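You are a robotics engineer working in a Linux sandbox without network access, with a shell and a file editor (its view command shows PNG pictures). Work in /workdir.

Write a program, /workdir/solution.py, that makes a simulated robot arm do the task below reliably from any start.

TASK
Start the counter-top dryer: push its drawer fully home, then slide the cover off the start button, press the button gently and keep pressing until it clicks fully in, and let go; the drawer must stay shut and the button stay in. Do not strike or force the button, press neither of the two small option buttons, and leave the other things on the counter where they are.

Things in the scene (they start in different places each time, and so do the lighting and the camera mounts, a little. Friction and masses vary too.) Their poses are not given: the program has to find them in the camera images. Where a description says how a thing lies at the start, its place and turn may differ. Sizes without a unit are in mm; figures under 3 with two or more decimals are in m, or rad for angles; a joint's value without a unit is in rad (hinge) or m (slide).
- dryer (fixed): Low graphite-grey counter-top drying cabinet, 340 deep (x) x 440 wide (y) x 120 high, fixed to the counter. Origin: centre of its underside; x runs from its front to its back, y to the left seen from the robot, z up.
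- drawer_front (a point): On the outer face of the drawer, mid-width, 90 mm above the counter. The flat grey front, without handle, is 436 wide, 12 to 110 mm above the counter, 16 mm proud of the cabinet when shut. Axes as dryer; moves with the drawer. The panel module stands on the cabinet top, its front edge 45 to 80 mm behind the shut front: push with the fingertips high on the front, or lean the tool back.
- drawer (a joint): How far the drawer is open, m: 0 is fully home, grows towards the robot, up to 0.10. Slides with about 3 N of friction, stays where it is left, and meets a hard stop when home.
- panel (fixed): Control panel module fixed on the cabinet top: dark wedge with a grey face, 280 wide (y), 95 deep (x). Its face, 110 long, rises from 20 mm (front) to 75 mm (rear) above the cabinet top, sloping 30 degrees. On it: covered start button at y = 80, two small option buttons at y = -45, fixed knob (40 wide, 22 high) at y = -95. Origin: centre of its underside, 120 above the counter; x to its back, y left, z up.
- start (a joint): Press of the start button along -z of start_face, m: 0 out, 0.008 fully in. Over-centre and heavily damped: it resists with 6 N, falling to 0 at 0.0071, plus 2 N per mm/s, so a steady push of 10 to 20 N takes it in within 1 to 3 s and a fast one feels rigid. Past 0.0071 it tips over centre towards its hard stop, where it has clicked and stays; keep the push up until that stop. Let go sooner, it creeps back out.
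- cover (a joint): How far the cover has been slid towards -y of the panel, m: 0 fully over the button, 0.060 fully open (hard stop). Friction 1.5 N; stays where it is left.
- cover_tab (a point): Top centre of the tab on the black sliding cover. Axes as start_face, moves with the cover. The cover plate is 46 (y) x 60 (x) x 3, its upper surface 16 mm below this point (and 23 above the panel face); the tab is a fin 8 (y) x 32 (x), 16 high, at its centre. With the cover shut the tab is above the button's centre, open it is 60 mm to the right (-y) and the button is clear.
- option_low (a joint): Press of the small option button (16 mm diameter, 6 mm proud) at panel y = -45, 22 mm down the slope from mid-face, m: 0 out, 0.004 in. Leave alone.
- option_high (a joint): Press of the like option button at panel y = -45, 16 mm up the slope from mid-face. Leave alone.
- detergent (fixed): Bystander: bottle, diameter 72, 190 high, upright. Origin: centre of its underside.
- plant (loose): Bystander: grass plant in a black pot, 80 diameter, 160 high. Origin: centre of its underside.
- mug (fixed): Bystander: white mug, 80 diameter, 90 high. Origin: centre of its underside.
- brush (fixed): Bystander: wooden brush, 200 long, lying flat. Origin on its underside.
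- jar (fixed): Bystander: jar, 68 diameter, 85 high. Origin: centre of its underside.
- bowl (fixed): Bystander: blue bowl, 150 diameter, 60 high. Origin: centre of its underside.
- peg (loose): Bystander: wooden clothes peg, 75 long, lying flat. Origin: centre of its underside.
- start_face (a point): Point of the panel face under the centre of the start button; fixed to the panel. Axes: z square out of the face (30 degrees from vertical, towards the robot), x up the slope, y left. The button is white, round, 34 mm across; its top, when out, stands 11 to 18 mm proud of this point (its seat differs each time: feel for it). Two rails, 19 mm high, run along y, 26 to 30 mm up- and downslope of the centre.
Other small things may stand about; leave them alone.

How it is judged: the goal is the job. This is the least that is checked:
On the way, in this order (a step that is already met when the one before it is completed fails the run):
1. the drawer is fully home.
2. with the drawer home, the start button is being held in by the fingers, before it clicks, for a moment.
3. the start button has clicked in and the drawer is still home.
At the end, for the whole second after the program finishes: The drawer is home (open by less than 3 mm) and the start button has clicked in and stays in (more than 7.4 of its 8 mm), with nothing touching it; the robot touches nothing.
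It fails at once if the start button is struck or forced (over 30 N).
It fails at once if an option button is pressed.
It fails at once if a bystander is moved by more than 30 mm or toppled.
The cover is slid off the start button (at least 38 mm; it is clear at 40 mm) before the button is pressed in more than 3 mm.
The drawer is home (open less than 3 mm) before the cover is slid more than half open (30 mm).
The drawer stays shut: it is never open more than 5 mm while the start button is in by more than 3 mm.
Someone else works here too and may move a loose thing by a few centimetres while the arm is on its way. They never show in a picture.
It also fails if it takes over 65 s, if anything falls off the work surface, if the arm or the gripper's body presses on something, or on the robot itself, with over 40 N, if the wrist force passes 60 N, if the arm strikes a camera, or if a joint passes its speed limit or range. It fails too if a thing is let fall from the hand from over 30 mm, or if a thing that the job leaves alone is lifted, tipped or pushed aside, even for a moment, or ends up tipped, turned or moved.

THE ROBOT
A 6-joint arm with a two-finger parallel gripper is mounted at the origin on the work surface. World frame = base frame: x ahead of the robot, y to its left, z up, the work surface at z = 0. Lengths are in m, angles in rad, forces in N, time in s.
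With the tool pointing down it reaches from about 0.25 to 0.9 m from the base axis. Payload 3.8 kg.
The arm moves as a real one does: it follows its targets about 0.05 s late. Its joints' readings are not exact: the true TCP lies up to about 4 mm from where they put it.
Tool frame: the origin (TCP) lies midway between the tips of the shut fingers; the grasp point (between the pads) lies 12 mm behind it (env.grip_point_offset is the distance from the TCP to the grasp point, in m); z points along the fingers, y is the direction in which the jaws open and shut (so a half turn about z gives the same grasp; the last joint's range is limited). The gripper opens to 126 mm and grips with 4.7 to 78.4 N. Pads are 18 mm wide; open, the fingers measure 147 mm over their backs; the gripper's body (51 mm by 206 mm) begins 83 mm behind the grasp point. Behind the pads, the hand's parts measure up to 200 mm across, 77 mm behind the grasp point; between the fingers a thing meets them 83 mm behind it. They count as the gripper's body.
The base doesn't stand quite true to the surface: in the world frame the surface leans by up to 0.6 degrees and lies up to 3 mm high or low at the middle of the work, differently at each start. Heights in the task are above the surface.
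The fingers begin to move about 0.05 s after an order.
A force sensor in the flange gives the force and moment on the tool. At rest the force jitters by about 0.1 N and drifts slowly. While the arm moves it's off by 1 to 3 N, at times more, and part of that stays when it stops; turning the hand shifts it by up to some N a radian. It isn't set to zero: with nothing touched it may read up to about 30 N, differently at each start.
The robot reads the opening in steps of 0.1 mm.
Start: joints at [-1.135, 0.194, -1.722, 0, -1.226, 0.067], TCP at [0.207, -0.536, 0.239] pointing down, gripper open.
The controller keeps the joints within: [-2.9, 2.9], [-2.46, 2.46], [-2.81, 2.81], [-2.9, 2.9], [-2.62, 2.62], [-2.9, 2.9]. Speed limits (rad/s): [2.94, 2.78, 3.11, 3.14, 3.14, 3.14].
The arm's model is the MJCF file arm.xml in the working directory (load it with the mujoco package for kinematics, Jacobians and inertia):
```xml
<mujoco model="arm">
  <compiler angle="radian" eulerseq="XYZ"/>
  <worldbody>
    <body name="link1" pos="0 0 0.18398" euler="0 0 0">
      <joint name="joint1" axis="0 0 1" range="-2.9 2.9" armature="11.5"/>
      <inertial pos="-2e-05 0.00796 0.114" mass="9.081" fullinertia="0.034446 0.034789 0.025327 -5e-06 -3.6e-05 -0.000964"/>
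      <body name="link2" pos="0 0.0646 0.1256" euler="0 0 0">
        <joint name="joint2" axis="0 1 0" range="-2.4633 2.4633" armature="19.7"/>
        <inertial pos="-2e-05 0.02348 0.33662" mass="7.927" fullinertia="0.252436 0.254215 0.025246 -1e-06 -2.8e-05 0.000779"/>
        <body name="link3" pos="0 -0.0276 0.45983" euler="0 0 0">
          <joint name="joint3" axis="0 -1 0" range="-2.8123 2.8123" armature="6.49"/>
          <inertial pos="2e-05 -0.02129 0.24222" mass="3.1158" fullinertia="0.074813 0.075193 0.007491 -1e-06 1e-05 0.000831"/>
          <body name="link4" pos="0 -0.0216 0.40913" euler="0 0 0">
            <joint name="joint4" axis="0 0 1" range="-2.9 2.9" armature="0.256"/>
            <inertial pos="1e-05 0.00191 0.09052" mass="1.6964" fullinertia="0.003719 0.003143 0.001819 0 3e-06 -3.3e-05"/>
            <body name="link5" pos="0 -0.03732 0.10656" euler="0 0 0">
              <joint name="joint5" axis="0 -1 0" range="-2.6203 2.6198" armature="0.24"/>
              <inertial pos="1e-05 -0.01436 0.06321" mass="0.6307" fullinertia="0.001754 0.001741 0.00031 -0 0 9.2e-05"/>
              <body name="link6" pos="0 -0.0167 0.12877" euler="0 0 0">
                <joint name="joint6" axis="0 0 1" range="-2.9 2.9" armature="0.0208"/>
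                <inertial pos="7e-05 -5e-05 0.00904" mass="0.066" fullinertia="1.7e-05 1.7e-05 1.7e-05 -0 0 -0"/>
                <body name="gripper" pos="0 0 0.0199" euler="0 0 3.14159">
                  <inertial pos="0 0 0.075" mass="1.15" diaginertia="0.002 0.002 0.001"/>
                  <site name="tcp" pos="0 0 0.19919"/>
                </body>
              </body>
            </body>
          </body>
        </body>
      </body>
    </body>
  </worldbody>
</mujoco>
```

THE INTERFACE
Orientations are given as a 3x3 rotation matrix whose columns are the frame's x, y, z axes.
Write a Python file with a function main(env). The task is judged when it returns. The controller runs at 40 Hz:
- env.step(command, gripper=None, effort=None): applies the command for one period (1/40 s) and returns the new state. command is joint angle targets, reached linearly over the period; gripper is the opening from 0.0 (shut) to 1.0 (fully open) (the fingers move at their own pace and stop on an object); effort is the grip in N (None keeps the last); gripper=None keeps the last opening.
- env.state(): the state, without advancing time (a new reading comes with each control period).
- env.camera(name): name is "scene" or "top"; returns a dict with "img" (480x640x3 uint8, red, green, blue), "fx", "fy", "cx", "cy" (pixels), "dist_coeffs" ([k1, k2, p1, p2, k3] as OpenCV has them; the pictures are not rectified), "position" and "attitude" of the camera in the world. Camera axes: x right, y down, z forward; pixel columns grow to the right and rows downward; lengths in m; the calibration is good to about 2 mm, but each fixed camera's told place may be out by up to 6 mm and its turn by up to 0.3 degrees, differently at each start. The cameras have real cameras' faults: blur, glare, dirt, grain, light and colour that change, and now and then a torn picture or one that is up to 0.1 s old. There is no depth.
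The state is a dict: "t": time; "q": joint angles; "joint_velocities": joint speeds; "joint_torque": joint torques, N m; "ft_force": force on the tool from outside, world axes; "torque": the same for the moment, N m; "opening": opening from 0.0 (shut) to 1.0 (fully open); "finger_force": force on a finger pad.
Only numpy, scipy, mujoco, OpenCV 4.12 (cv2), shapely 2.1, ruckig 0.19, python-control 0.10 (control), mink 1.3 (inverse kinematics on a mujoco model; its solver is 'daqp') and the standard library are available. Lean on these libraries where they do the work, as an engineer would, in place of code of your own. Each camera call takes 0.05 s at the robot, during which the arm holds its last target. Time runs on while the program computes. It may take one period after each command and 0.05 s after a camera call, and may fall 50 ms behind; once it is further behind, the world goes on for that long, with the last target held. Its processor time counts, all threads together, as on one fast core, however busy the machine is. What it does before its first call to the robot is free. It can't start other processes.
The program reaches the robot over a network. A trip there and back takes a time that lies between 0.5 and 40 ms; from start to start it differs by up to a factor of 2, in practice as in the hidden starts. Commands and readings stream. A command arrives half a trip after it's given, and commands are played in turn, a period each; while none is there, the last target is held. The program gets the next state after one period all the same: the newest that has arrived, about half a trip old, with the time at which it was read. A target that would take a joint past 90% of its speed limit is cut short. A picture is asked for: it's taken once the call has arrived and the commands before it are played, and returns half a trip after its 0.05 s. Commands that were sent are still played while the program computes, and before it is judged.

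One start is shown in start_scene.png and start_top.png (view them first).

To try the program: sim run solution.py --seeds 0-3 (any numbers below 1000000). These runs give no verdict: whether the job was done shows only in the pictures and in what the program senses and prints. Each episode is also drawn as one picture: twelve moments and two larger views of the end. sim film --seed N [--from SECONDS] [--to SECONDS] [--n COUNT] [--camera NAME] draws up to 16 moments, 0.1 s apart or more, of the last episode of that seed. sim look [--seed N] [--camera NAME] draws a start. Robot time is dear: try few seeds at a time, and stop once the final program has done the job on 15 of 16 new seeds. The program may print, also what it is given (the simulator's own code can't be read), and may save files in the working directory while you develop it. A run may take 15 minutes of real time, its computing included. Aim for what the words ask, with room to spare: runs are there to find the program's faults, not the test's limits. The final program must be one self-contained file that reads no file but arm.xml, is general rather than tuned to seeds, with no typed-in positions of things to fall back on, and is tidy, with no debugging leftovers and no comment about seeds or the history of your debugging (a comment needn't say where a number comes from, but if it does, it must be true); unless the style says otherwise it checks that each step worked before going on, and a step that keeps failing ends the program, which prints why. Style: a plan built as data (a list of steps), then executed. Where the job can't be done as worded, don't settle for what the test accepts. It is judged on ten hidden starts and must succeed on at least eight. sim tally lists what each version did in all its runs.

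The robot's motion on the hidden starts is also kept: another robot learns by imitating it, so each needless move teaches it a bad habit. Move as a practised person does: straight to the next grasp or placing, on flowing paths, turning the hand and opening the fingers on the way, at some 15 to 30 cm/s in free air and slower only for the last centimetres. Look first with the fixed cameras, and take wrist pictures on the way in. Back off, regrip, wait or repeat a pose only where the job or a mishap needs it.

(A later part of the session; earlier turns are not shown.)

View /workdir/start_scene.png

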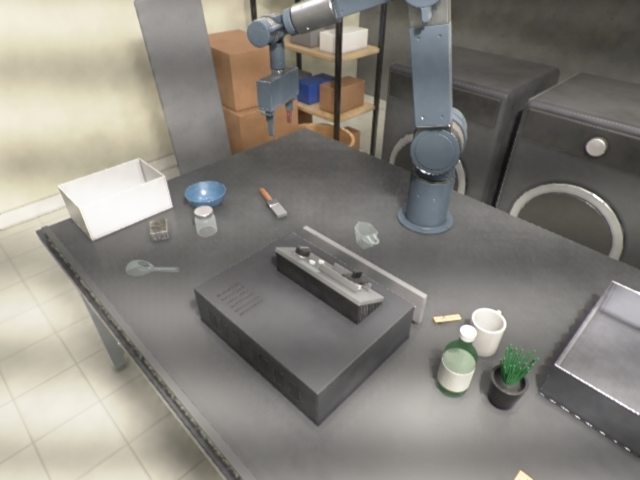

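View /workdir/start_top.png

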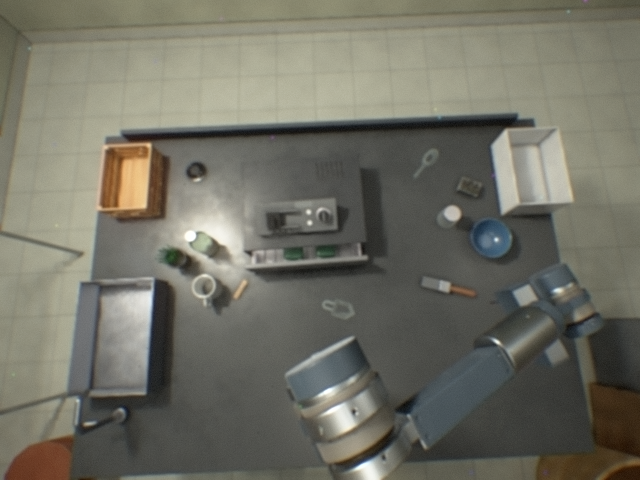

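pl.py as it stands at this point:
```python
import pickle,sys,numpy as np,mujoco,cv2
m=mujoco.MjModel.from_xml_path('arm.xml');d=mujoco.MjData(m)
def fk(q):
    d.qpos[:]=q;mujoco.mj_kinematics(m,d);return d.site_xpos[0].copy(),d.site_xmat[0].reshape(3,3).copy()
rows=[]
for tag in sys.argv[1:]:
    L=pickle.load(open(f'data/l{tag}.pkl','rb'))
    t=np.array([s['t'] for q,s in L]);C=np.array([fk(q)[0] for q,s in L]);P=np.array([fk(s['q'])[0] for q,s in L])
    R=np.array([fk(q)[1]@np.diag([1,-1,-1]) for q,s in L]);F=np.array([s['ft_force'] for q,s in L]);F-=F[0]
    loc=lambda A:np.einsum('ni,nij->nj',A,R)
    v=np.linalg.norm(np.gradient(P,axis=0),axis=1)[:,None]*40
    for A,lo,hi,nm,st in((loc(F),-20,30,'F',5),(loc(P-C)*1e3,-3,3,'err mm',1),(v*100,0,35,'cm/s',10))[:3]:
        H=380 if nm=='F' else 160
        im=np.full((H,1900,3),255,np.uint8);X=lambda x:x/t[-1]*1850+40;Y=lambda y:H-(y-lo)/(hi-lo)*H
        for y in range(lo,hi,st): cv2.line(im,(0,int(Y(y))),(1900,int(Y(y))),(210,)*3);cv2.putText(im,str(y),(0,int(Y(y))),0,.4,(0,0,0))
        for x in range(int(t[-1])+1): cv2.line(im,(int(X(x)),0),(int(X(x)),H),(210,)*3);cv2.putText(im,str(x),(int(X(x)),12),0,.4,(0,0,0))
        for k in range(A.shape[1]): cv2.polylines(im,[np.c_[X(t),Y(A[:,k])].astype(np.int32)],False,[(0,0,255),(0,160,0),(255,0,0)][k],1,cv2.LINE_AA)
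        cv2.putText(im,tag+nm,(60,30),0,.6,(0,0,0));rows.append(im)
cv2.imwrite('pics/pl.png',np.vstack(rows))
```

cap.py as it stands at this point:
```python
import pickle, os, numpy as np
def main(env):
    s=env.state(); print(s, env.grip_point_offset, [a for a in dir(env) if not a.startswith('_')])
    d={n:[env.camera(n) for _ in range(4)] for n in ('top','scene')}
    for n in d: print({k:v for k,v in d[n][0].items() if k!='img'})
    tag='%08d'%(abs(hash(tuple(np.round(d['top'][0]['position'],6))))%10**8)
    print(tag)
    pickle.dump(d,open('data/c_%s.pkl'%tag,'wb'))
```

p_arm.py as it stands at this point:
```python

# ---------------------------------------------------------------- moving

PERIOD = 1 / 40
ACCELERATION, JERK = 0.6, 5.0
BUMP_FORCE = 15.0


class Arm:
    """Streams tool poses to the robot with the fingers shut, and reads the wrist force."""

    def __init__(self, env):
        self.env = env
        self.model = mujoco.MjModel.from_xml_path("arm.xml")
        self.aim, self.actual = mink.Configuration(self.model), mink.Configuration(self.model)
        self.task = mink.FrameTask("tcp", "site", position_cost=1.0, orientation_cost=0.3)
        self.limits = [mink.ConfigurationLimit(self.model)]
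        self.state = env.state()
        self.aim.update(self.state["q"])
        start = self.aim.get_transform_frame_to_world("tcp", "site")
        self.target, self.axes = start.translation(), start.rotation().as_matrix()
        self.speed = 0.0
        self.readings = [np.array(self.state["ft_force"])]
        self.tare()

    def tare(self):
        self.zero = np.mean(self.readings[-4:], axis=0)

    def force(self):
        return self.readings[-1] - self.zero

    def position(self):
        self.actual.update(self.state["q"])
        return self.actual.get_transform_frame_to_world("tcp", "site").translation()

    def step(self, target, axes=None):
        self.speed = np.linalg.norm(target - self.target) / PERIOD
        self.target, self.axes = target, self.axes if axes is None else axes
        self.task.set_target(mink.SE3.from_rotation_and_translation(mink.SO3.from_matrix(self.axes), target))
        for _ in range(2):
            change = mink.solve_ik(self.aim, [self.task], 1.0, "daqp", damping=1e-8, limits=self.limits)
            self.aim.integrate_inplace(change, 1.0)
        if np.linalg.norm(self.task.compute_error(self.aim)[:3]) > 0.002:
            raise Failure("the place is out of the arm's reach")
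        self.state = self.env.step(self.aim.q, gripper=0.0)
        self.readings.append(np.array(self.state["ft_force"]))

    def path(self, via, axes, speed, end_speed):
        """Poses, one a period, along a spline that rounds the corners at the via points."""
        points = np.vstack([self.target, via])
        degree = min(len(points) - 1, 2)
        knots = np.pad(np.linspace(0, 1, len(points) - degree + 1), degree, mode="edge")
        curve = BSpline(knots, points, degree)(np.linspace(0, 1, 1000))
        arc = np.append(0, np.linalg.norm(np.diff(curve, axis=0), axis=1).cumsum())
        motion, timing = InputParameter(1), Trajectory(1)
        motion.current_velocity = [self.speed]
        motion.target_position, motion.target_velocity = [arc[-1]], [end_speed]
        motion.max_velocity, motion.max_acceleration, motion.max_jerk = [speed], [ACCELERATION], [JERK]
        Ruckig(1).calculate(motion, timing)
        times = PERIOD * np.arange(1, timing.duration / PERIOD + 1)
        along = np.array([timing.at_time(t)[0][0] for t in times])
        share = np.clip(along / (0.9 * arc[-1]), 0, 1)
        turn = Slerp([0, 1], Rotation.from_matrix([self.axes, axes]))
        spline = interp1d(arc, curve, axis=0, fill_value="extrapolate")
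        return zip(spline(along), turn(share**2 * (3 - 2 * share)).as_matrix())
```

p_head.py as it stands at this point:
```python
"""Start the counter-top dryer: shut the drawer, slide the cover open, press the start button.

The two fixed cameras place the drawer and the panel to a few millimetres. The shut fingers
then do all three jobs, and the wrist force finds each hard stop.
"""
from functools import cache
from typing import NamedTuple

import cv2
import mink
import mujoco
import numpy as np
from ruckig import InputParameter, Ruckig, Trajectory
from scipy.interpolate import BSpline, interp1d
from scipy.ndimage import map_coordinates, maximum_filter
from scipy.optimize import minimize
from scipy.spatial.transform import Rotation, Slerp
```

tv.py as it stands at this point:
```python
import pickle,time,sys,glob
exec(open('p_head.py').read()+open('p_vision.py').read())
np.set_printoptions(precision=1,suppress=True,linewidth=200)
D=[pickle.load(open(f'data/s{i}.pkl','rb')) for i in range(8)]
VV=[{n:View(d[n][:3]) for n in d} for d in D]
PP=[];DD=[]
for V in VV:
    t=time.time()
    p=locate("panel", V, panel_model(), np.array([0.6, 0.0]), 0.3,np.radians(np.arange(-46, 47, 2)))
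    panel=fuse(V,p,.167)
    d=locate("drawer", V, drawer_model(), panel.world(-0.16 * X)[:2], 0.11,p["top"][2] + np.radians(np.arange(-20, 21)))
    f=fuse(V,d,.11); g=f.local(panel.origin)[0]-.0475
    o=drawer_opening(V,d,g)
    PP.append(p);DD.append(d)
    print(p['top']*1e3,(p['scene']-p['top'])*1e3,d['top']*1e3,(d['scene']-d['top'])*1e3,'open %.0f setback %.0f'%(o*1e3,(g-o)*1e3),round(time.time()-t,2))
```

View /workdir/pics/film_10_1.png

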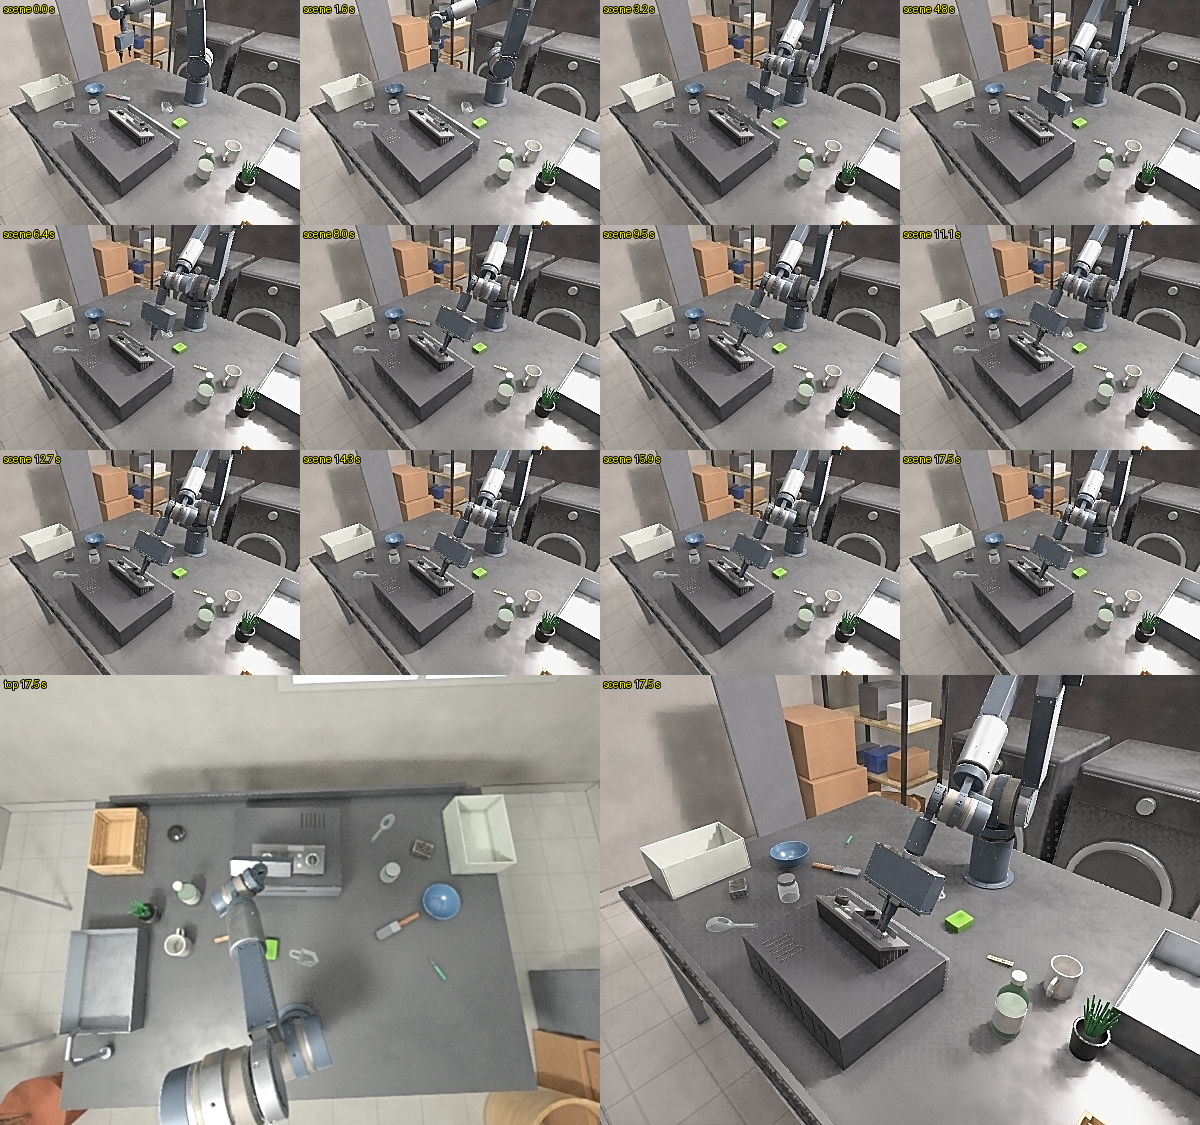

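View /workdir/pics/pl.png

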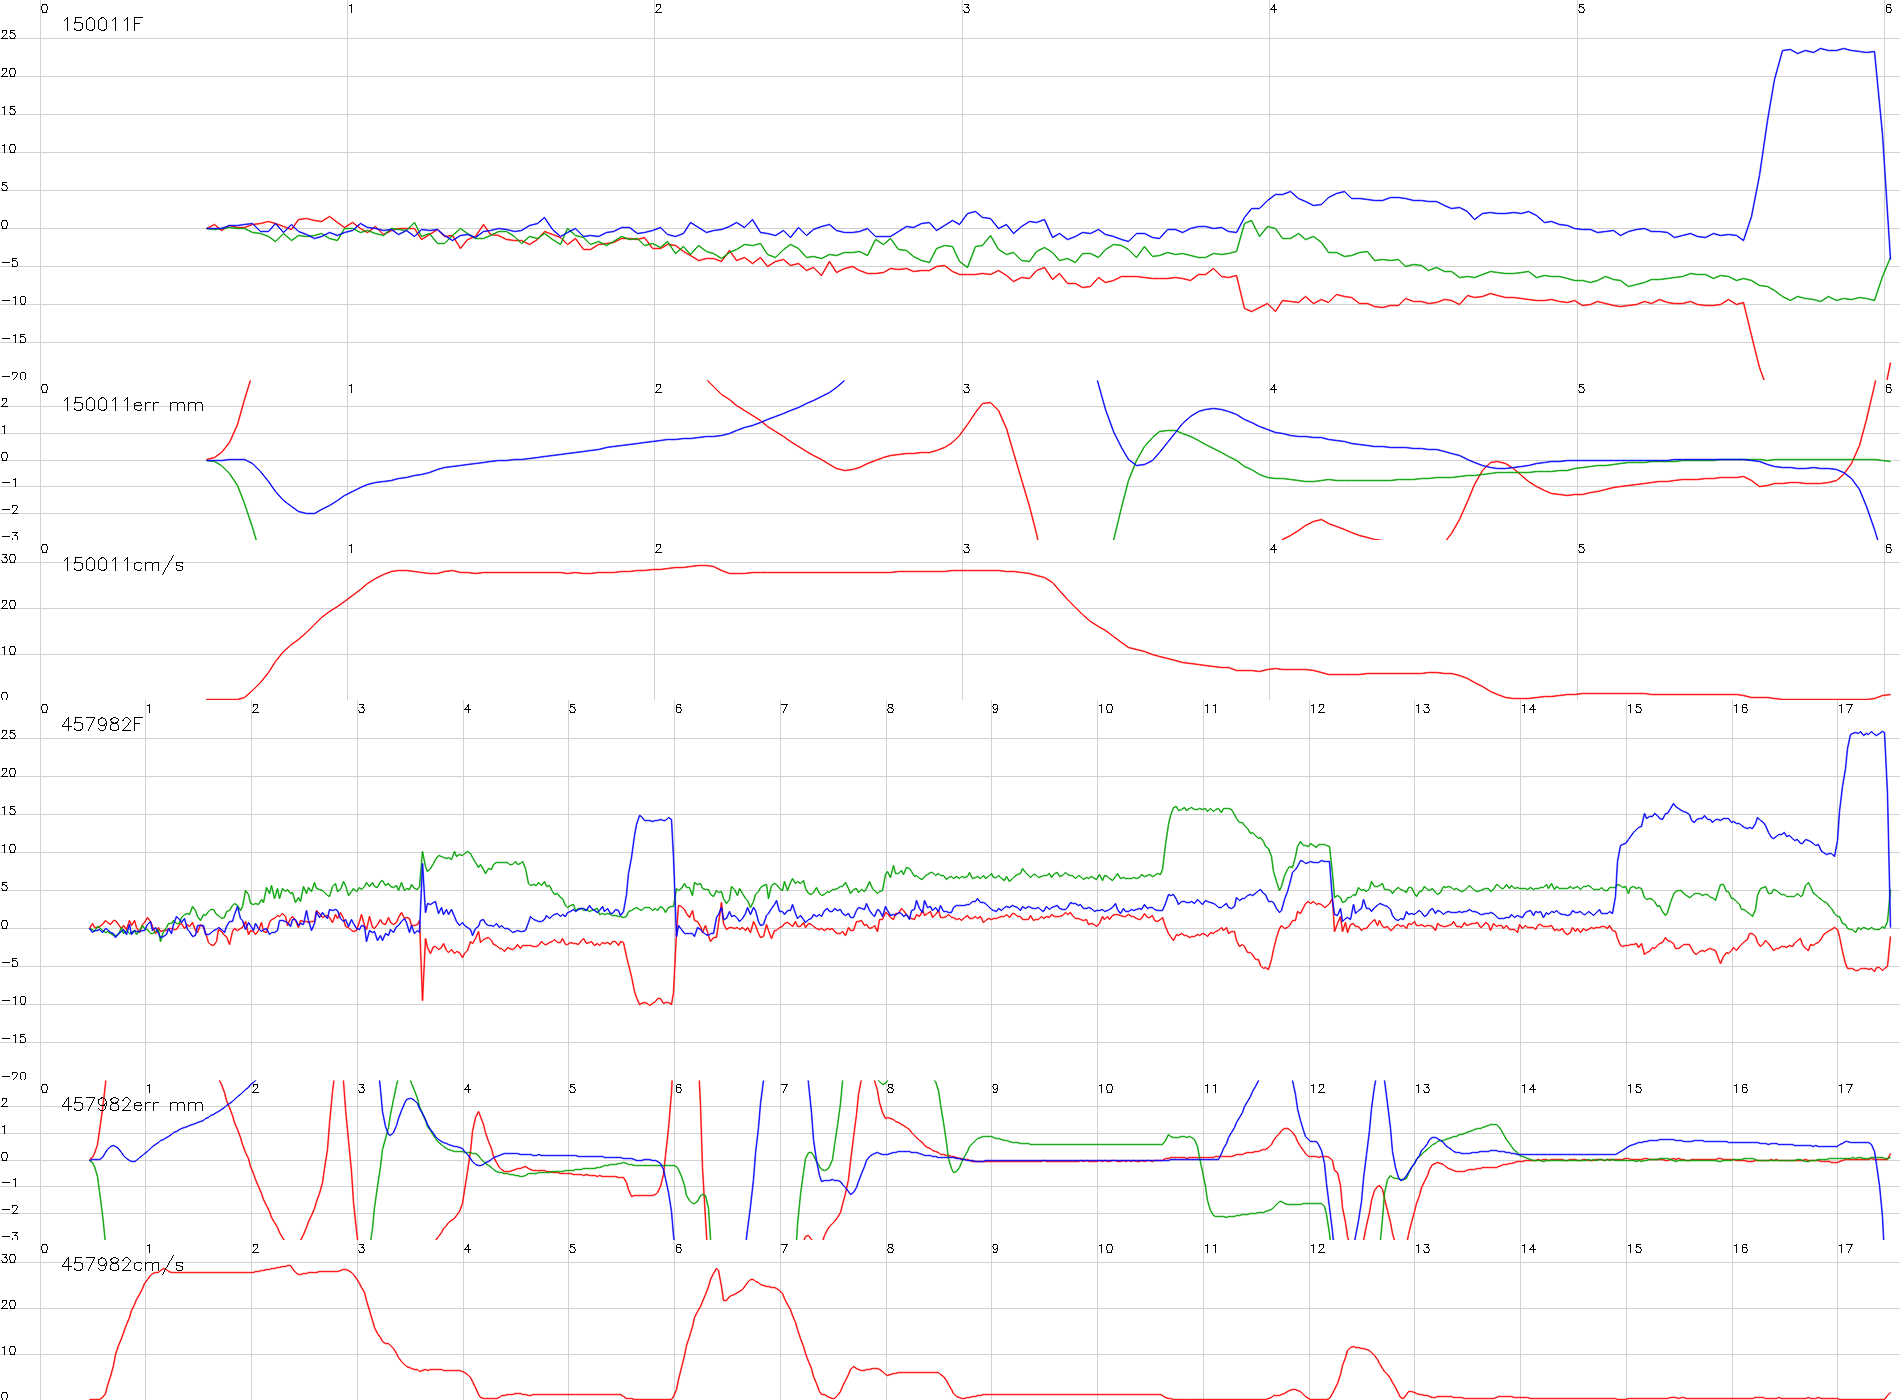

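```bash
cd /workdir; cat > p_arm.py <<'E'

# ---------------------------------------------------------------- moving

PERIOD = 1 / 40
ACCELERATION, JERK = 0.45, 2.5


class Arm:
    """Streams tool poses to the robot with the fingers shut, and reads the wrist force."""

    def __init__(self, env):
        self.env = env
        self.model = mujoco.MjModel.from_xml_path("arm.xml")
        self.aim, self.actual = mink.Configuration(self.model), mink.Configuration(self.model)
        self.task = mink.FrameTask("tcp", "site", position_cost=1.0, orientation_cost=0.3)
        self.limits = [mink.ConfigurationLimit(self.model)]
        self.state = env.state()
        self.aim.update(self.state["q"])
        start = self.aim.get_transform_frame_to_world("tcp", "site")
        self.target, self.axes = start.translation(), start.rotation().as_matrix()
        self.speed = 0.0
        self.correction = np.zeros(3)    # where things were felt, less where they were seen
        self.readings = deque([np.array(self.state["ft_force"])] * 4, maxlen=4)
        self.tare()

    def tare(self):
        self.zero = np.mean(self.readings, axis=0)

    def resistance(self, direction, age=0):
        """The force against moving in `direction`, `age` periods ago."""
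        return (self.zero - self.readings[-1 - age]) @ direction

    def position(self):
        self.actual.update(self.state["q"])
        return self.actual.get_transform_frame_to_world("tcp", "site").translation()

    def step(self, target, axes):
        self.target, self.axes = target, axes
        self.task.set_target(mink.SE3.from_rotation_and_translation(mink.SO3.from_matrix(axes), target))
        for _ in range(2):
            change = mink.solve_ik(self.aim, [self.task], 1.0, "daqp", damping=1e-8, limits=self.limits)
            self.aim.integrate_inplace(change, 1.0)
        if np.linalg.norm(self.task.compute_error(self.aim)[:3]) > 0.002:
            raise Failure("the place is out of the arm's reach")
        self.state = self.env.step(self.aim.q, gripper=0.0)
        self.readings.append(np.array(self.state["ft_force"]))

    def advance(self, direction, speed):
        self.step(self.target + direction * speed * PERIOD, self.axes)

    def halt(self, direction):
        """Stop against something, taking back the lead that the target has over the arm."""
        lead = max((self.target - self.position()) @ direction, 0.0)
        self.step(self.target - lead * direction, self.axes)
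        self.speed = 0.0

    def path(self, via, axes, speed, end_speed):
        """Poses, one a period, along a spline that rounds the corners at the via points."""
        points = np.vstack([self.target, via])
        degree = min(len(points) - 1, 2)
        knots = np.pad(np.linspace(0, 1, len(points) - degree + 1), degree, mode="edge")
        curve = BSpline(knots, points, degree)(np.linspace(0, 1, 1000))
        arc = np.append(0, np.linalg.norm(np.diff(curve, axis=0), axis=1).cumsum())
        motion, timing = InputParameter(1), Trajectory(1)
        motion.current_velocity = [self.speed]
        motion.target_position, motion.target_velocity = [arc[-1]], [end_speed]
        motion.max_velocity, motion.max_acceleration, motion.max_jerk = [speed], [ACCELERATION], [JERK]
        Ruckig(1).calculate(motion, timing)
        times = PERIOD * np.arange(1, timing.duration / PERIOD + 1)
        along = np.array([timing.at_time(t)[0][0] for t in times])
        share = np.clip(along / (0.9 * arc[-1]), 0, 1)
        turn = Slerp([0, 1], Rotation.from_matrix([self.axes, axes]))
        spline = interp1d(arc, curve, axis=0, fill_value="extrapolate")
        return zip(spline(along), turn(share**2 * (3 - 2 * share)).as_matrix())


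# ---------------------------------------------------------------- kinds of step

class Blocked(Failure):
    """The fingers met something sooner than they should have."""


class Missed(Failure):
    """The fingers went past the place without meeting anything."""


class Travel(NamedTuple):
    """Follow a rounded path, turning the tool on the way; stop if it runs into something."""
    via: np.ndarray
    axes: np.ndarray
    speed: float
    end_speed: float = 0.0
    bump_force: float = 15.0

    def run(self, arm):
        for target, axes in arm.path(self.via + arm.correction, self.axes, self.speed, self.end_speed):
            heading = (target - arm.target) / max(np.linalg.norm(target - arm.target), 1e-9)
            arm.step(target, axes)
            if min(arm.resistance(heading), arm.resistance(heading, age=1)) > self.bump_force:
                arm.halt(heading)
                raise Blocked("the hand ran into something")
            arm.zero += PERIOD * (arm.readings[-1] - arm.zero)    # follows the sensor's slow drift
        arm.speed = self.end_speed


class PushToStop(NamedTuple):
    """Push slowly until a hard stop is felt, and correct later steps by where it was."""
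    stop: np.ndarray     # where the TCP is expected to be stopped
    direction: np.ndarray
    speed: float
    force: float
    trust: float         # the share of the surprise that carries over to later steps

    def run(self, arm):
        def beyond():
            return (arm.position() - self.stop - arm.correction) @ self.direction

        arm.tare()
        while arm.resistance(self.direction) < self.force:
            if beyond() > STOP_TOLERANCE:
                arm.halt(self.direction)
                raise Missed("no hard stop was felt")
            arm.advance(self.direction, self.speed)
        surprise = beyond()
        arm.halt(self.direction)
        if surprise < -STOP_TOLERANCE:
            raise Blocked(f"it stopped {-1000 * surprise:.0f} mm short")
        arm.correction += self.trust * surprise * self.direction


class Press(NamedTuple):
    """Feel for the button, then push it in, slowing as the force rises, until it stands still."""
    seat: np.ndarray     # the deepest that the button's top can be expected, fully in
    direction: np.ndarray
    speed: float
    force: float

    def run(self, arm):
        arm.tare()
        touched, held = None, deque(maxlen=8)
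        for _ in range(round(10.0 / PERIOD)):
            force = arm.resistance(self.direction)
            depth = (arm.position() - self.seat - arm.correction) @ self.direction
            if force < 3.0:
                touched = None
            elif touched is None:
                touched = depth
            if force > 0.8 * self.force:
                held.append(depth)
            else:
                held.clear()
            if len(held) == held.maxlen and depth - held[0] < 0.0002:
                arm.speed = 0.0
                if depth - touched < BUTTON_TRAVEL - 0.001:
                    raise Blocked(f"the button gave only {1000 * (depth - touched):.1f} mm")
                return
            if depth > STOP_TOLERANCE:
                break
            arm.advance(self.direction, self.speed * min(1 - force / self.force, 1.0))
        arm.halt(self.direction)
        raise Missed("the button's hard stop was not felt")


class Job(NamedTuple):
    name: str
    approach: Travel
    work: list
    start_again: Travel                 # from a failed try back to where the work begins
    nudge: np.ndarray = np.zeros(3)     # added to the aim when blocked, taken off after a miss

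    def run(self, arm):
        self.approach.run(arm)
        for tries_left in reversed(range(TRIES)):
            try:
                for step in self.work:
                    step.run(arm)
                return
            except (Blocked, Missed) as failure:
                if not tries_left:
                    raise
                print(f"{self.name}: {failure}; trying again")
                arm.correction += self.nudge if isinstance(failure, Blocked) else -self.nudge
                self.start_again.run(arm)


# ---------------------------------------------------------------- the plan

TRIES = 3
STOP_TOLERANCE = 0.015       # how far from where it was seen a hard stop may be felt
FINGERS_DOWN = np.diag([1.0, -1.0, -1.0])
PAD_HALF_WIDTH, FINGER_THICKNESS = 0.009, 0.006
FREE_SPEED = 0.28


def drawer_job(front, opening):
    tool = front.axes @ Rotation.from_euler("y", -10, degrees=True).as_matrix() @ FINGERS_DOWN
    height, home = FRONT_TOP - 0.016, -PAD_HALF_WIDTH
    touch = home - opening
    before = (touch - 0.014, 0, height)
    return Job(
        "shut the drawer",
        Travel(front.world([(touch - 0.05, -0.10, 0.23), (touch - 0.04, 0, height), before]),
               tool, FREE_SPEED, 0.055),
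        [Travel(front.world([(home - 0.013, 0, height)]), tool, 0.055, 0.012),
         PushToStop(front.world((home, 0, height)), front.axes @ X, 0.012, force=7.0, trust=0.7)],
        Travel(front.world([before]) - 0.01 * front.axes @ X, tool, 0.1))


def cover_job(front, face):
    tool = face.axes @ FINGERS_DOWN
    height = COVER_TOP + 0.007
    touch = TAB_HALF_THICKNESS + FINGER_THICKNESS
    stop = touch - COVER_TRAVEL
    swoop = face.world([(0, touch + 0.030, height + 0.04), (0, touch + 0.030, height),
                        (0, touch + 0.012, height)])
    clear_of_drawer = front.world([(-0.03, 0, FRONT_TOP - 0.01), (-0.03, 0.02, FRONT_TOP + 0.06)])
    return Job(
        "slide the cover open",
        Travel(np.vstack([clear_of_drawer, swoop]), tool, FREE_SPEED, 0.045),
        [Travel(face.world([(0, stop + 0.012, height)]), tool, 0.045, 0.016, bump_force=7.0),
         PushToStop(face.world((0, stop, height)), face.axes @ -Y, 0.016, force=5.0, trust=1.0)],
        Travel(np.vstack([face.world((0, stop + 0.02, height + 0.04)), swoop]), tool, 0.15, 0.045),
        nudge=face.axes @ (0.006 * Z))


def button_job(face):
    tool = face.axes @ FINGERS_DOWN
    over = face.world([(0, 0, COVER_TOP + 0.017), (0, 0, BUTTON_TOP[1] + 0.007)])
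    seat = face.world((BUTTON_TOP[0] - BUTTON_TRAVEL) * Z)
    return Job(
        "press the start button",
        Travel(over, tool, 0.15, 0.007),
        [Press(seat, face.axes @ -Z, 0.007, force=18.0)],
        Travel(over[:1], tool, 0.1))


def release_job(face):
    away = Travel(face.world([(0, 0, 0.08)]), face.axes @ FINGERS_DOWN, 0.2)
    return Job("let go", away, [], away)


def make_plan(layout):
    front, opening, face = layout
    return [drawer_job(front, opening), cover_job(front, face), button_job(face), release_job(face)]


def look(env):
    for tries_left in reversed(range(TRIES)):
        shots = [{name: env.camera(name) for name in CAMERAS} for _ in range(3)]
        try:
            return survey({name: View([s[name] for s in shots]) for name in CAMERAS})
        except Failure:
            if not tries_left:
                raise


def main(env):
    try:
        plan = make_plan(look(env))
    except Failure as failure:
        print(f"Stopped before moving: {failure}")
        return
    arm = Arm(env)
    for job in plan:
        try:
            job.run(arm)
        except Failure as failure:
            print(f"Stopped, could not {job.name}: {failure}")
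            if isinstance(failure, (Blocked, Missed)):
                for target, axes in arm.path([arm.target - 0.05 * arm.axes @ Z], arm.axes, 0.1, 0.0):
                    arm.step(target, axes)
            return
        print(f"{job.name}: done")
E
sed -i 's/^from functools/from collections import deque\nfrom functools/' p_head.py
cat > p_dev.py <<'E'
_main=main; _mp=make_plan; G={}
PROBE=PROBE_FLAG
class Probe:
    def run(s,a):
        S=G['L'].start_face
        Travel(np.array([a.target-a.correction+S.axes@[0,.008,.003]]),a.axes,.05).run(a)
        d=-S.axes@Z; a.tare()
        while a.resistance(d)<3: a.advance(d,.008)
        print('plate raw %.1f corrected %.1f'%(S.local(a.position())[2]*1e3-23,S.local(a.position()-a.correction)[2]*1e3-23)); a.halt(d)
        Travel(np.array([a.target-a.correction-d*.008]),a.axes,.05).run(a)
def make_plan(L):
    G['L']=L; p=_mp(L); print('open %.0f'%(L.opening*1e3), L.shut_front.origin.round(3),L.start_face.origin.round(3))
    if PROBE: p[1].work.append(Probe())
    return p
_ps=PushToStop.run
def ps(s,a):
    c=a.correction.copy(); _ps(s,a); print('  surprise %.1f t %.1f'%((a.correction-c)@s.direction/s.trust*1e3,a.state['t']))
PushToStop.run=ps
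_pr=Press.run
def pr(s,a):
    H=[]; adv=a.advance
    def ad(d,v): H.append((a.resistance(d),G['L'].start_face.local(a.position()-a.correction)[2]*1e3)); adv(d,v)
    a.advance=ad
    try: _pr(s,a)
    finally:
        a.advance=adv; H=np.array(H); k=np.argmax(H[:,0]>3)
        print('  press top %.1f travel %.2f peak %.1f dur %.1f'%(H[k,1],H[k,1]-H[-1,1],H[:,0].max(),(len(H)-k)/40))
Press.run=pr
def main(env):
    env=Rec(env)
    try: _main(env)
    finally: env.save()
E
cat > mk.sh <<'E'
cat p_head.py p_vision.py p_arm.py > solution.py
cat solution.py p_log.py p_dev.py | sed "s/PROBE_FLAG/${1:-False}/" > dev.py
E
sh mk.sh True; sim run dev.py --seeds 2-5
```

```text
seed 2: ran (20.43 s, 0.23 s of it while the program computed)
  peaks (forces smoothed over 0.04 s; joint_speed as a share of its limit): {'wrist_N': 18.78, 'joint_speed': 0.33}
  printed:
    open 40 [ 0.523 -0.035  0.   ] [0.676 0.008 0.167]
      surprise 5.5 t 6.0
    shut the drawer: done
      surprise 7.8 t 10.6
    plate raw -0.2 corrected 1.7
    slide the cover open: done
      press top 13.6 travel 8.14 peak 18.9 dur 2.9
    press the start button: done
    let go: done
    tag 494786
seed 3: ran (19.22 s, 0.16 s of it while the program computed)
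  peaks (forces smoothed over 0.04 s; joint_speed as a share of its limit): {'wrist_N': 29.54, 'joint_speed': 0.38}
  printed:
    open 48 [0.477 0.029 0.   ] [0.589 0.114 0.167]
      surprise 1.1 t 5.7
    shut the drawer: done
      surprise -1.1 t 9.6
    plate raw 1.4 corrected 1.8
    slide the cover open: done
      press top 15.1 travel 8.26 peak 20.5 dur 2.9
    press the start button: done
    let go: done
    tag 619318
seed 4: ran (19.27 s, 0.28 s of it while the program computed)
  peaks (forces smoothed over 0.04 s; joint_speed as a share of its limit): {'wrist_N': 21.24, 'joint_speed': 0.34}
  printed:
    open 52 [ 0.531 -0.015  0.   ] [0.657 0.04  0.167]
      surprise 3.3 t 6.1
    shut the drawer: done
      surprise -2.9 t 9.9
    plate raw 0.7 corrected 1.8
    slide the cover open: done
      press top 16.6 travel 8.16 peak 21.2 dur 2.9
    press the start button: done
    let go: done
    tag 334184
seed 5: ran (18.78 s, 0.12 s of it while the program computed)
  peaks (forces smoothed over 0.04 s; joint_speed as a share of its limit): {'wrist_N': 20.94, 'joint_speed': 0.36}
  printed:
    open 40 [0.441 0.157 0.   ] [0.561 0.223 0.167]
      surprise 0.0 t 5.9
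    shut the drawer: done
      surprise -1.9 t 9.8
    plate raw 1.6 corrected 1.6
    slide the cover open: done
      press top 19.1 travel 8.18 peak 19.9 dur 2.8
    press the start button: done
    let go: done
    tag 614851
seed 2 drawn, picture: /workdir/pics/film_14_2.png
seed 3 drawn, picture: /workdir/pics/film_14_3.png
seed 4 drawn, picture: /workdir/pics/film_14_4.png
seed 5 drawn, picture: /workdir/pics/film_14_5.png
4 run
```

```bash
cd /workdir; python pl.py 494786 619318; sim film --seed 3 --from 7.5 --to 18.5 --n 12 --camera scene
```

View /workdir/pics/pl.png

View /workdir/pics/film_14_2.png

```text
picture: /workdir/pics/part_0_3.png
```

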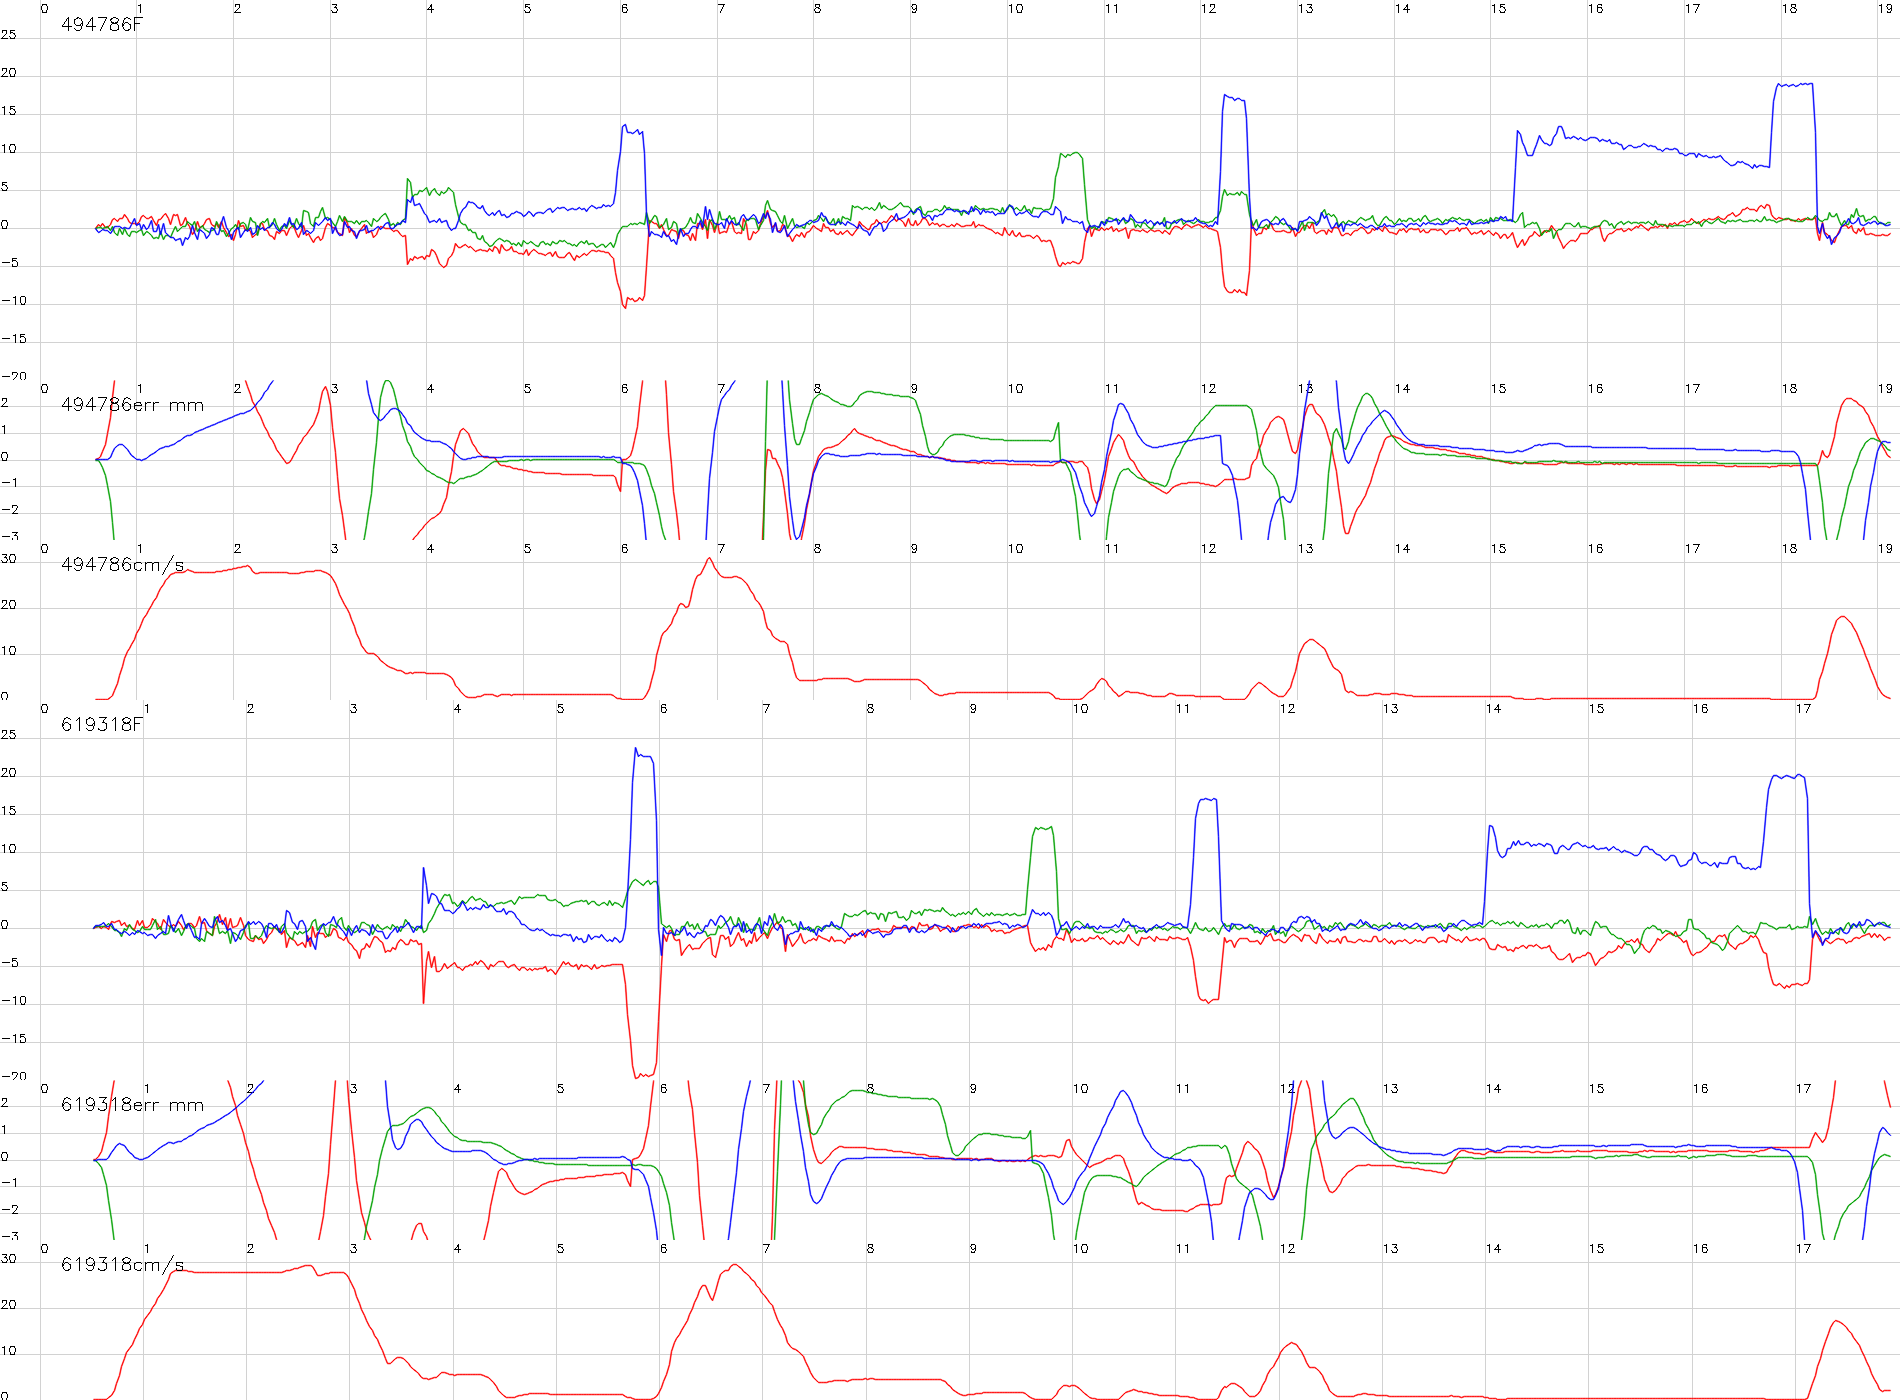

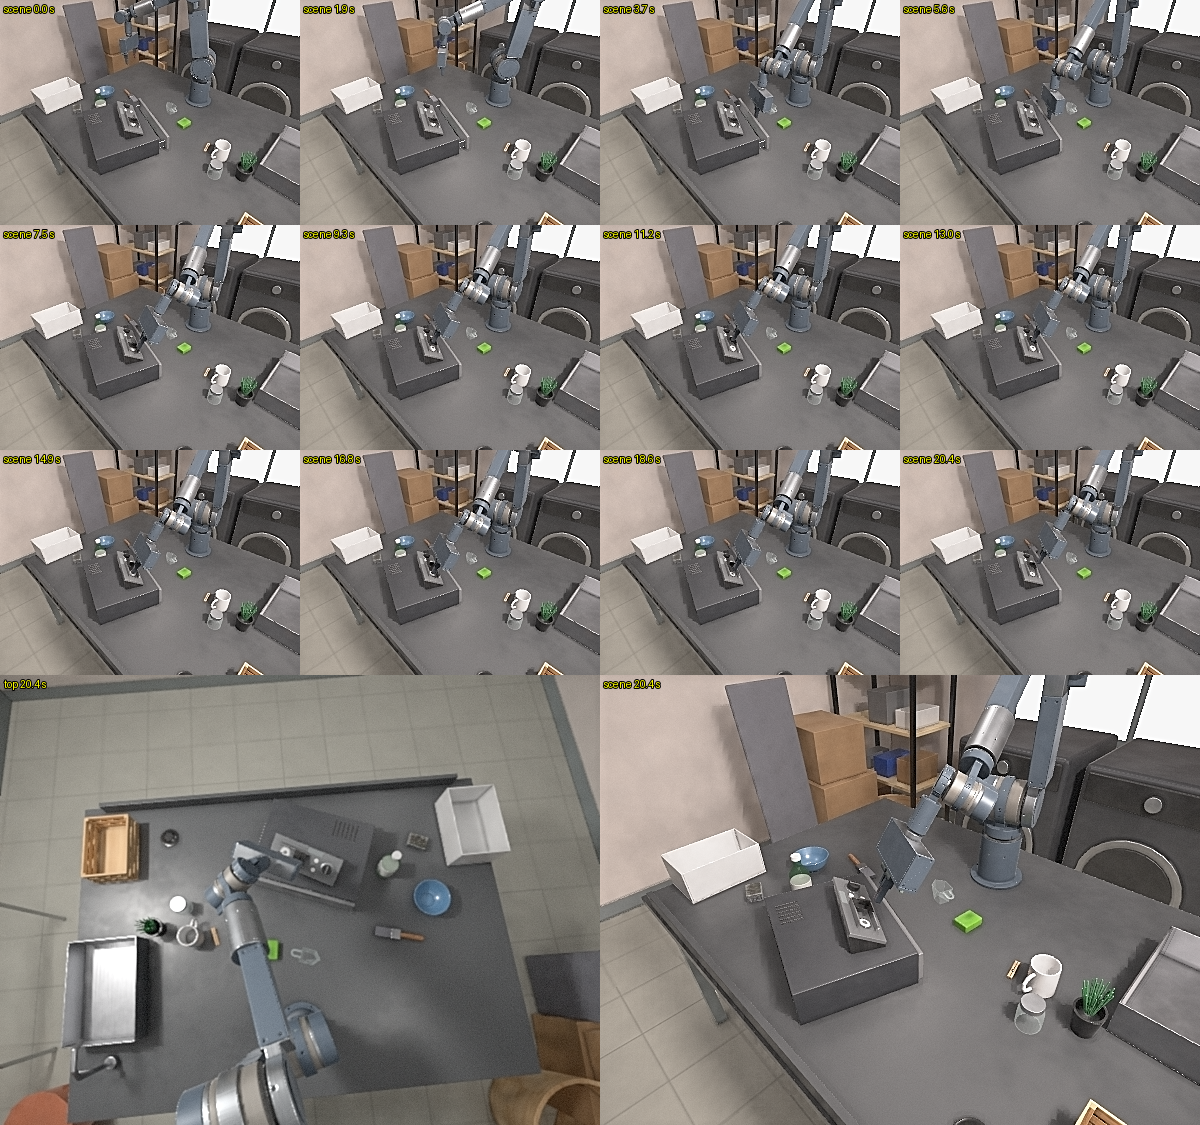

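```bash
cd /workdir; python - <<'E'
s=open('p_arm.py').read()
s=s.replace("touch = home - opening","touch = home - max(opening, 0.010)")
s=s.replace("(home - 0.013, 0, height)]), tool, 0.055, 0.012)","(home - 0.012, 0, height)]), tool, 0.055, 0.011)").replace("front.axes @ X, 0.012, force=7.0","front.axes @ X, 0.011, force=6.0")
s=s.replace("COVER_TOP + 0.007","COVER_TOP + 0.008").replace("(0, touch + 0.030, height),","(0, touch + 0.032, height + 0.003),").replace("(0, touch + 0.030, height + 0.04)","(0, touch + 0.032, height + 0.035)")
s=s.replace("BUTTON_TOP[1] + 0.007","BUTTON_TOP[1] + 0.008")
open('p_arm.py','w').write(s)
E
sh mk.sh; cat solution.py p_log.py > cap.py; cat >> cap.py <<'E'
def main(env):
    env=Rec(env)
    try: look(env)
    finally: env.save()
E
mkdir -p data/old; mv data/c* data/l* data/old; sim run cap.py --seeds 100-123 | grep -v -e peaks -e printed | paste - - | cut -c1-120
python - <<'E'
t=open('tv.py').read().replace("D=[pickle.load(open(f'data/s{i}.pkl','rb')) for i in range(8)]","N=sorted(glob.glob('data/c*.pkl'));D=[pickle.load(open(n,'rb')) for n in N]").replace("print(p['top']","print(N[len(PP)-1][5:12],p['top']")
t=t.replace("open('p_vision.py').read()","open('p_vision.py').read().replace('    return poses\\n','    print(\"%.2f\"%match,end=\" \");return poses\\n')")
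open('tv.py','w').write(t)
E
python tv.py
```

```text
seed 100: ran (1.85 s, 0.22 s of it while the program computed)	    tag 750063
seed 101: ran (1.77 s, 0.13 s of it while the program computed)	    tag 883744
seed 102: ran (1.83 s, 0.2 s of it while the program computed)	    tag 773568
seed 103: ran (1.88 s, 0.25 s of it while the program computed)	    tag 995822
seed 104: ran (2.02 s, 0.38 s of it while the program computed)	    tag 110256
seed 105: ran (1.8 s, 0.17 s of it while the program computed)	    tag 396344
seed 106: ran (1.96 s, 0.31 s of it while the program computed)	    tag 500602
seed 107: ran (1.92 s, 0.28 s of it while the program computed)	    tag 068160
seed 108: ran (1.85 s, 0.2 s of it while the program computed)	    tag 912743
seed 109: ran (1.76 s, 0.13 s of it while the program computed)	    tag 272987
seed 110: ran (1.75 s, 0.11 s of it while the program computed)	    tag 386027
seed 111: ran (1.74 s, 0.11 s of it while the program computed)	    tag 445411
seed 112: ran (1.83 s, 0.19 s of it while the program computed)	    tag 480143
seed 113: ran (1.81 s, 0.18 s of it while the program computed)	    tag 510126
seed 114: ran (1.87 s, 0.23 s of it while the program computed)	    tag 544904
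seed 115: ran (1.9 s, 0.28 s of it while the program computed)	    tag 640776
seed 116: ran (1.89 s, 0.26 s of it while the program computed)	    tag 280232
seed 117: ran (2.03 s, 0.39 s of it while the program computed)	    tag 864138
seed 118: ran (1.88 s, 0.25 s of it while the program computed)	    tag 734744
seed 119: ran (1.89 s, 0.26 s of it while the program computed)	    tag 807145
seed 120: ran (1.75 s, 0.11 s of it while the program computed)	    tag 949744
seed 121: ran (1.83 s, 0.18 s of it while the program computed)	    tag 750594
seed 122: ran (1.78 s, 0.15 s of it while the program computed)	    tag 862129
seed 123: ran (1.77 s, 0.13 s of it while the program computed)	    tag 362529
24 run	
0.93 0.90 c068160 [607.  -12.1 305.3] [  8.9   7.9 -12. ] [449.8  -3.  157. ] [ 8.1  6.6 -7.6] open 40 setback 67 0.48
0.91 0.84 c110256 [ 630.7   34.5 -187.6] [ 8.5 -1.7  3.3] [ 464.3   42.7 -160.1] [ 8.  -3.2 -0.9] open 54 setback 65 0.49
0.91 0.53 c272987 [590.6  77.6 123.6] [  0.8  11.9 -13.3] [417.1  83.5 119.1] [  3.1  12.8 -19.7] open 57 setback 67 0.48
0.89 0.71 c280232 [579.5 112.4 306.2] [ -0.1  -3.8 -14.7] [432.9  58.3 300.1] [ 1.2 -2.2  2.8] open 42 setback 66 0.49
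0.60 0.78 c362529 [647.2  41.9 -38.6] [-8.5 -6.8 -5.8] [484.4  16.9  21.2] [-9.2 -7.8  6.9] open 56 setback 59 0.48
0.85 0.72 c386027 [599.5  66.2 116.6] [ 12.    5.7 -13.6] [446.8  19.2  60. ] [17.3 16.2 -4.1] open 41 setback 67 0.48
0.69 0.87 c396344 [ 623.6  -12.  -188.8] [-15.6 -18.4   9.9] [ 470.2   42.4 -191.7] [-17.8 -19.   11.7] open 52 setback 61 0.49
0.87 0.63 c445411 [592.7 -57.2 349.8] [ -2.2   6.1 -13.4] [434.6 -58.8 201.1] [-0.7  5.  11.1] open 37 setback 70 0.5
0.72 0.85 c480143 [ 608.9   93.2 -241.9] [ 3.  -9.3 -8.3] [ 450.6  121.3 -169.3] [ 5.9 -7.  -0.5] open 55 setback 58 0.48
0.89 0.82 c500602 [ 647.9 -114.5  -78. ] [ 0.5 -1.6  1.6] [493.8 -88.3  12.7] [ 0.7  2.5 14.1] open 34 setback 72 0.49
0.92 0.72 c510126 [611.7  52.1  28. ] [-10.5  -3.3  -5.6] [445.7  -9.4 126.6] [-9.4 -4.4  7.5] open 59 setback 65 0.49
0.87 0.89 c544904 [ 616.5 -114.9 -155.9] [ 3.3 10.3 -8.4] [ 451.3 -101.2 -158.6] [ 4.3 16.7 -0.1] open 53 setback 66 0.48
0.71 0.82 c640776 [615.2   4.6 241. ] [ 6.1 -8.8 -7.6] [465.1  -7.6 282.4] [  6.8  -6.1 -14.1] open 38 setback 63 0.5
0.80 0.73 c734744 [571.9 154.4 163. ] [ 1.2 -2.1  4.6] [421.9 184.9  43.8] [ 3.7  0.9 -0.6] open 30 setback 70 0.47
0.90 0.91 c750063 [574.8 129.1 148.4] [  0.3   8.1 -18.9] [413.1 117.9  27.7] [ -1.7   4.3 -10.2] open 48 setback 67 0.48
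0.78 0.84 c750594 [613.5  47.5 -38.8] [ 1.2 13.4 -0.2] [460.2  25.9  -0.2] [ 4.3 13.5  5.3] open 36 setback 69 0.49
0.89 0.88 c773568 [617.1  28.4  88.8] [-4.8 -3.4 -3.9] [466.1  27.7  66.1] [-2.3 -8.5 10.3] open 33 setback 68 0.48
0.83 0.71 c807145 [ 577.8   18.2 -391.3] [ -8.  -12.2  45.8] [ 432.1   95.3 -242.3] [ -4.8 -15.2  -3.4] open 45 setback 65 0.48
0.74 0.80 c862129 [ 614.  -143.2 -341.4] [ 9.2 10.4 12.6] [ 453.3 -115.2 -202.3] [13.7 16.4 -1.5] open 46 setback 70 0.48
0.78 0.91 c864138 [ 651.2 -142.8 -154.8] [-0.6 -3.5 15.3] [ 484.1 -109.4 -110.5] [ 0.  -3.6  9.3] open 58 setback 64 0.49
0.90 0.58 c883744 [590.1  22.7  50.9] [  6.1   2.  -25.4] [428.3 -24.7  95.2] [  8.2  -1.5 -14.4] open 53 setback 64 0.49
0.67 0.84 c912743 [618.2 -53.7 -73.3] [-13.7  -5.3   7.9] [ 459.7   12.3 -176.8] [-13.1  -4.1   1.5] open 61 setback 58 0.47
0.93 0.73 c949744 [ 639.5 -108.1  -71.6] [  1.7   5.  -11.5] [ 490.4 -109.9  -36.8] [  1.8   7.5 -17.9] open 36 setback 66 0.48
0.93 0.80 c995822 [ 567.6 -185.8   87.9] [  4.1 -11.8  -6.3] [ 402.2 -162.1   42.5] [  5.1 -10.1  -0.6] open 46 setback 71 0.49
```

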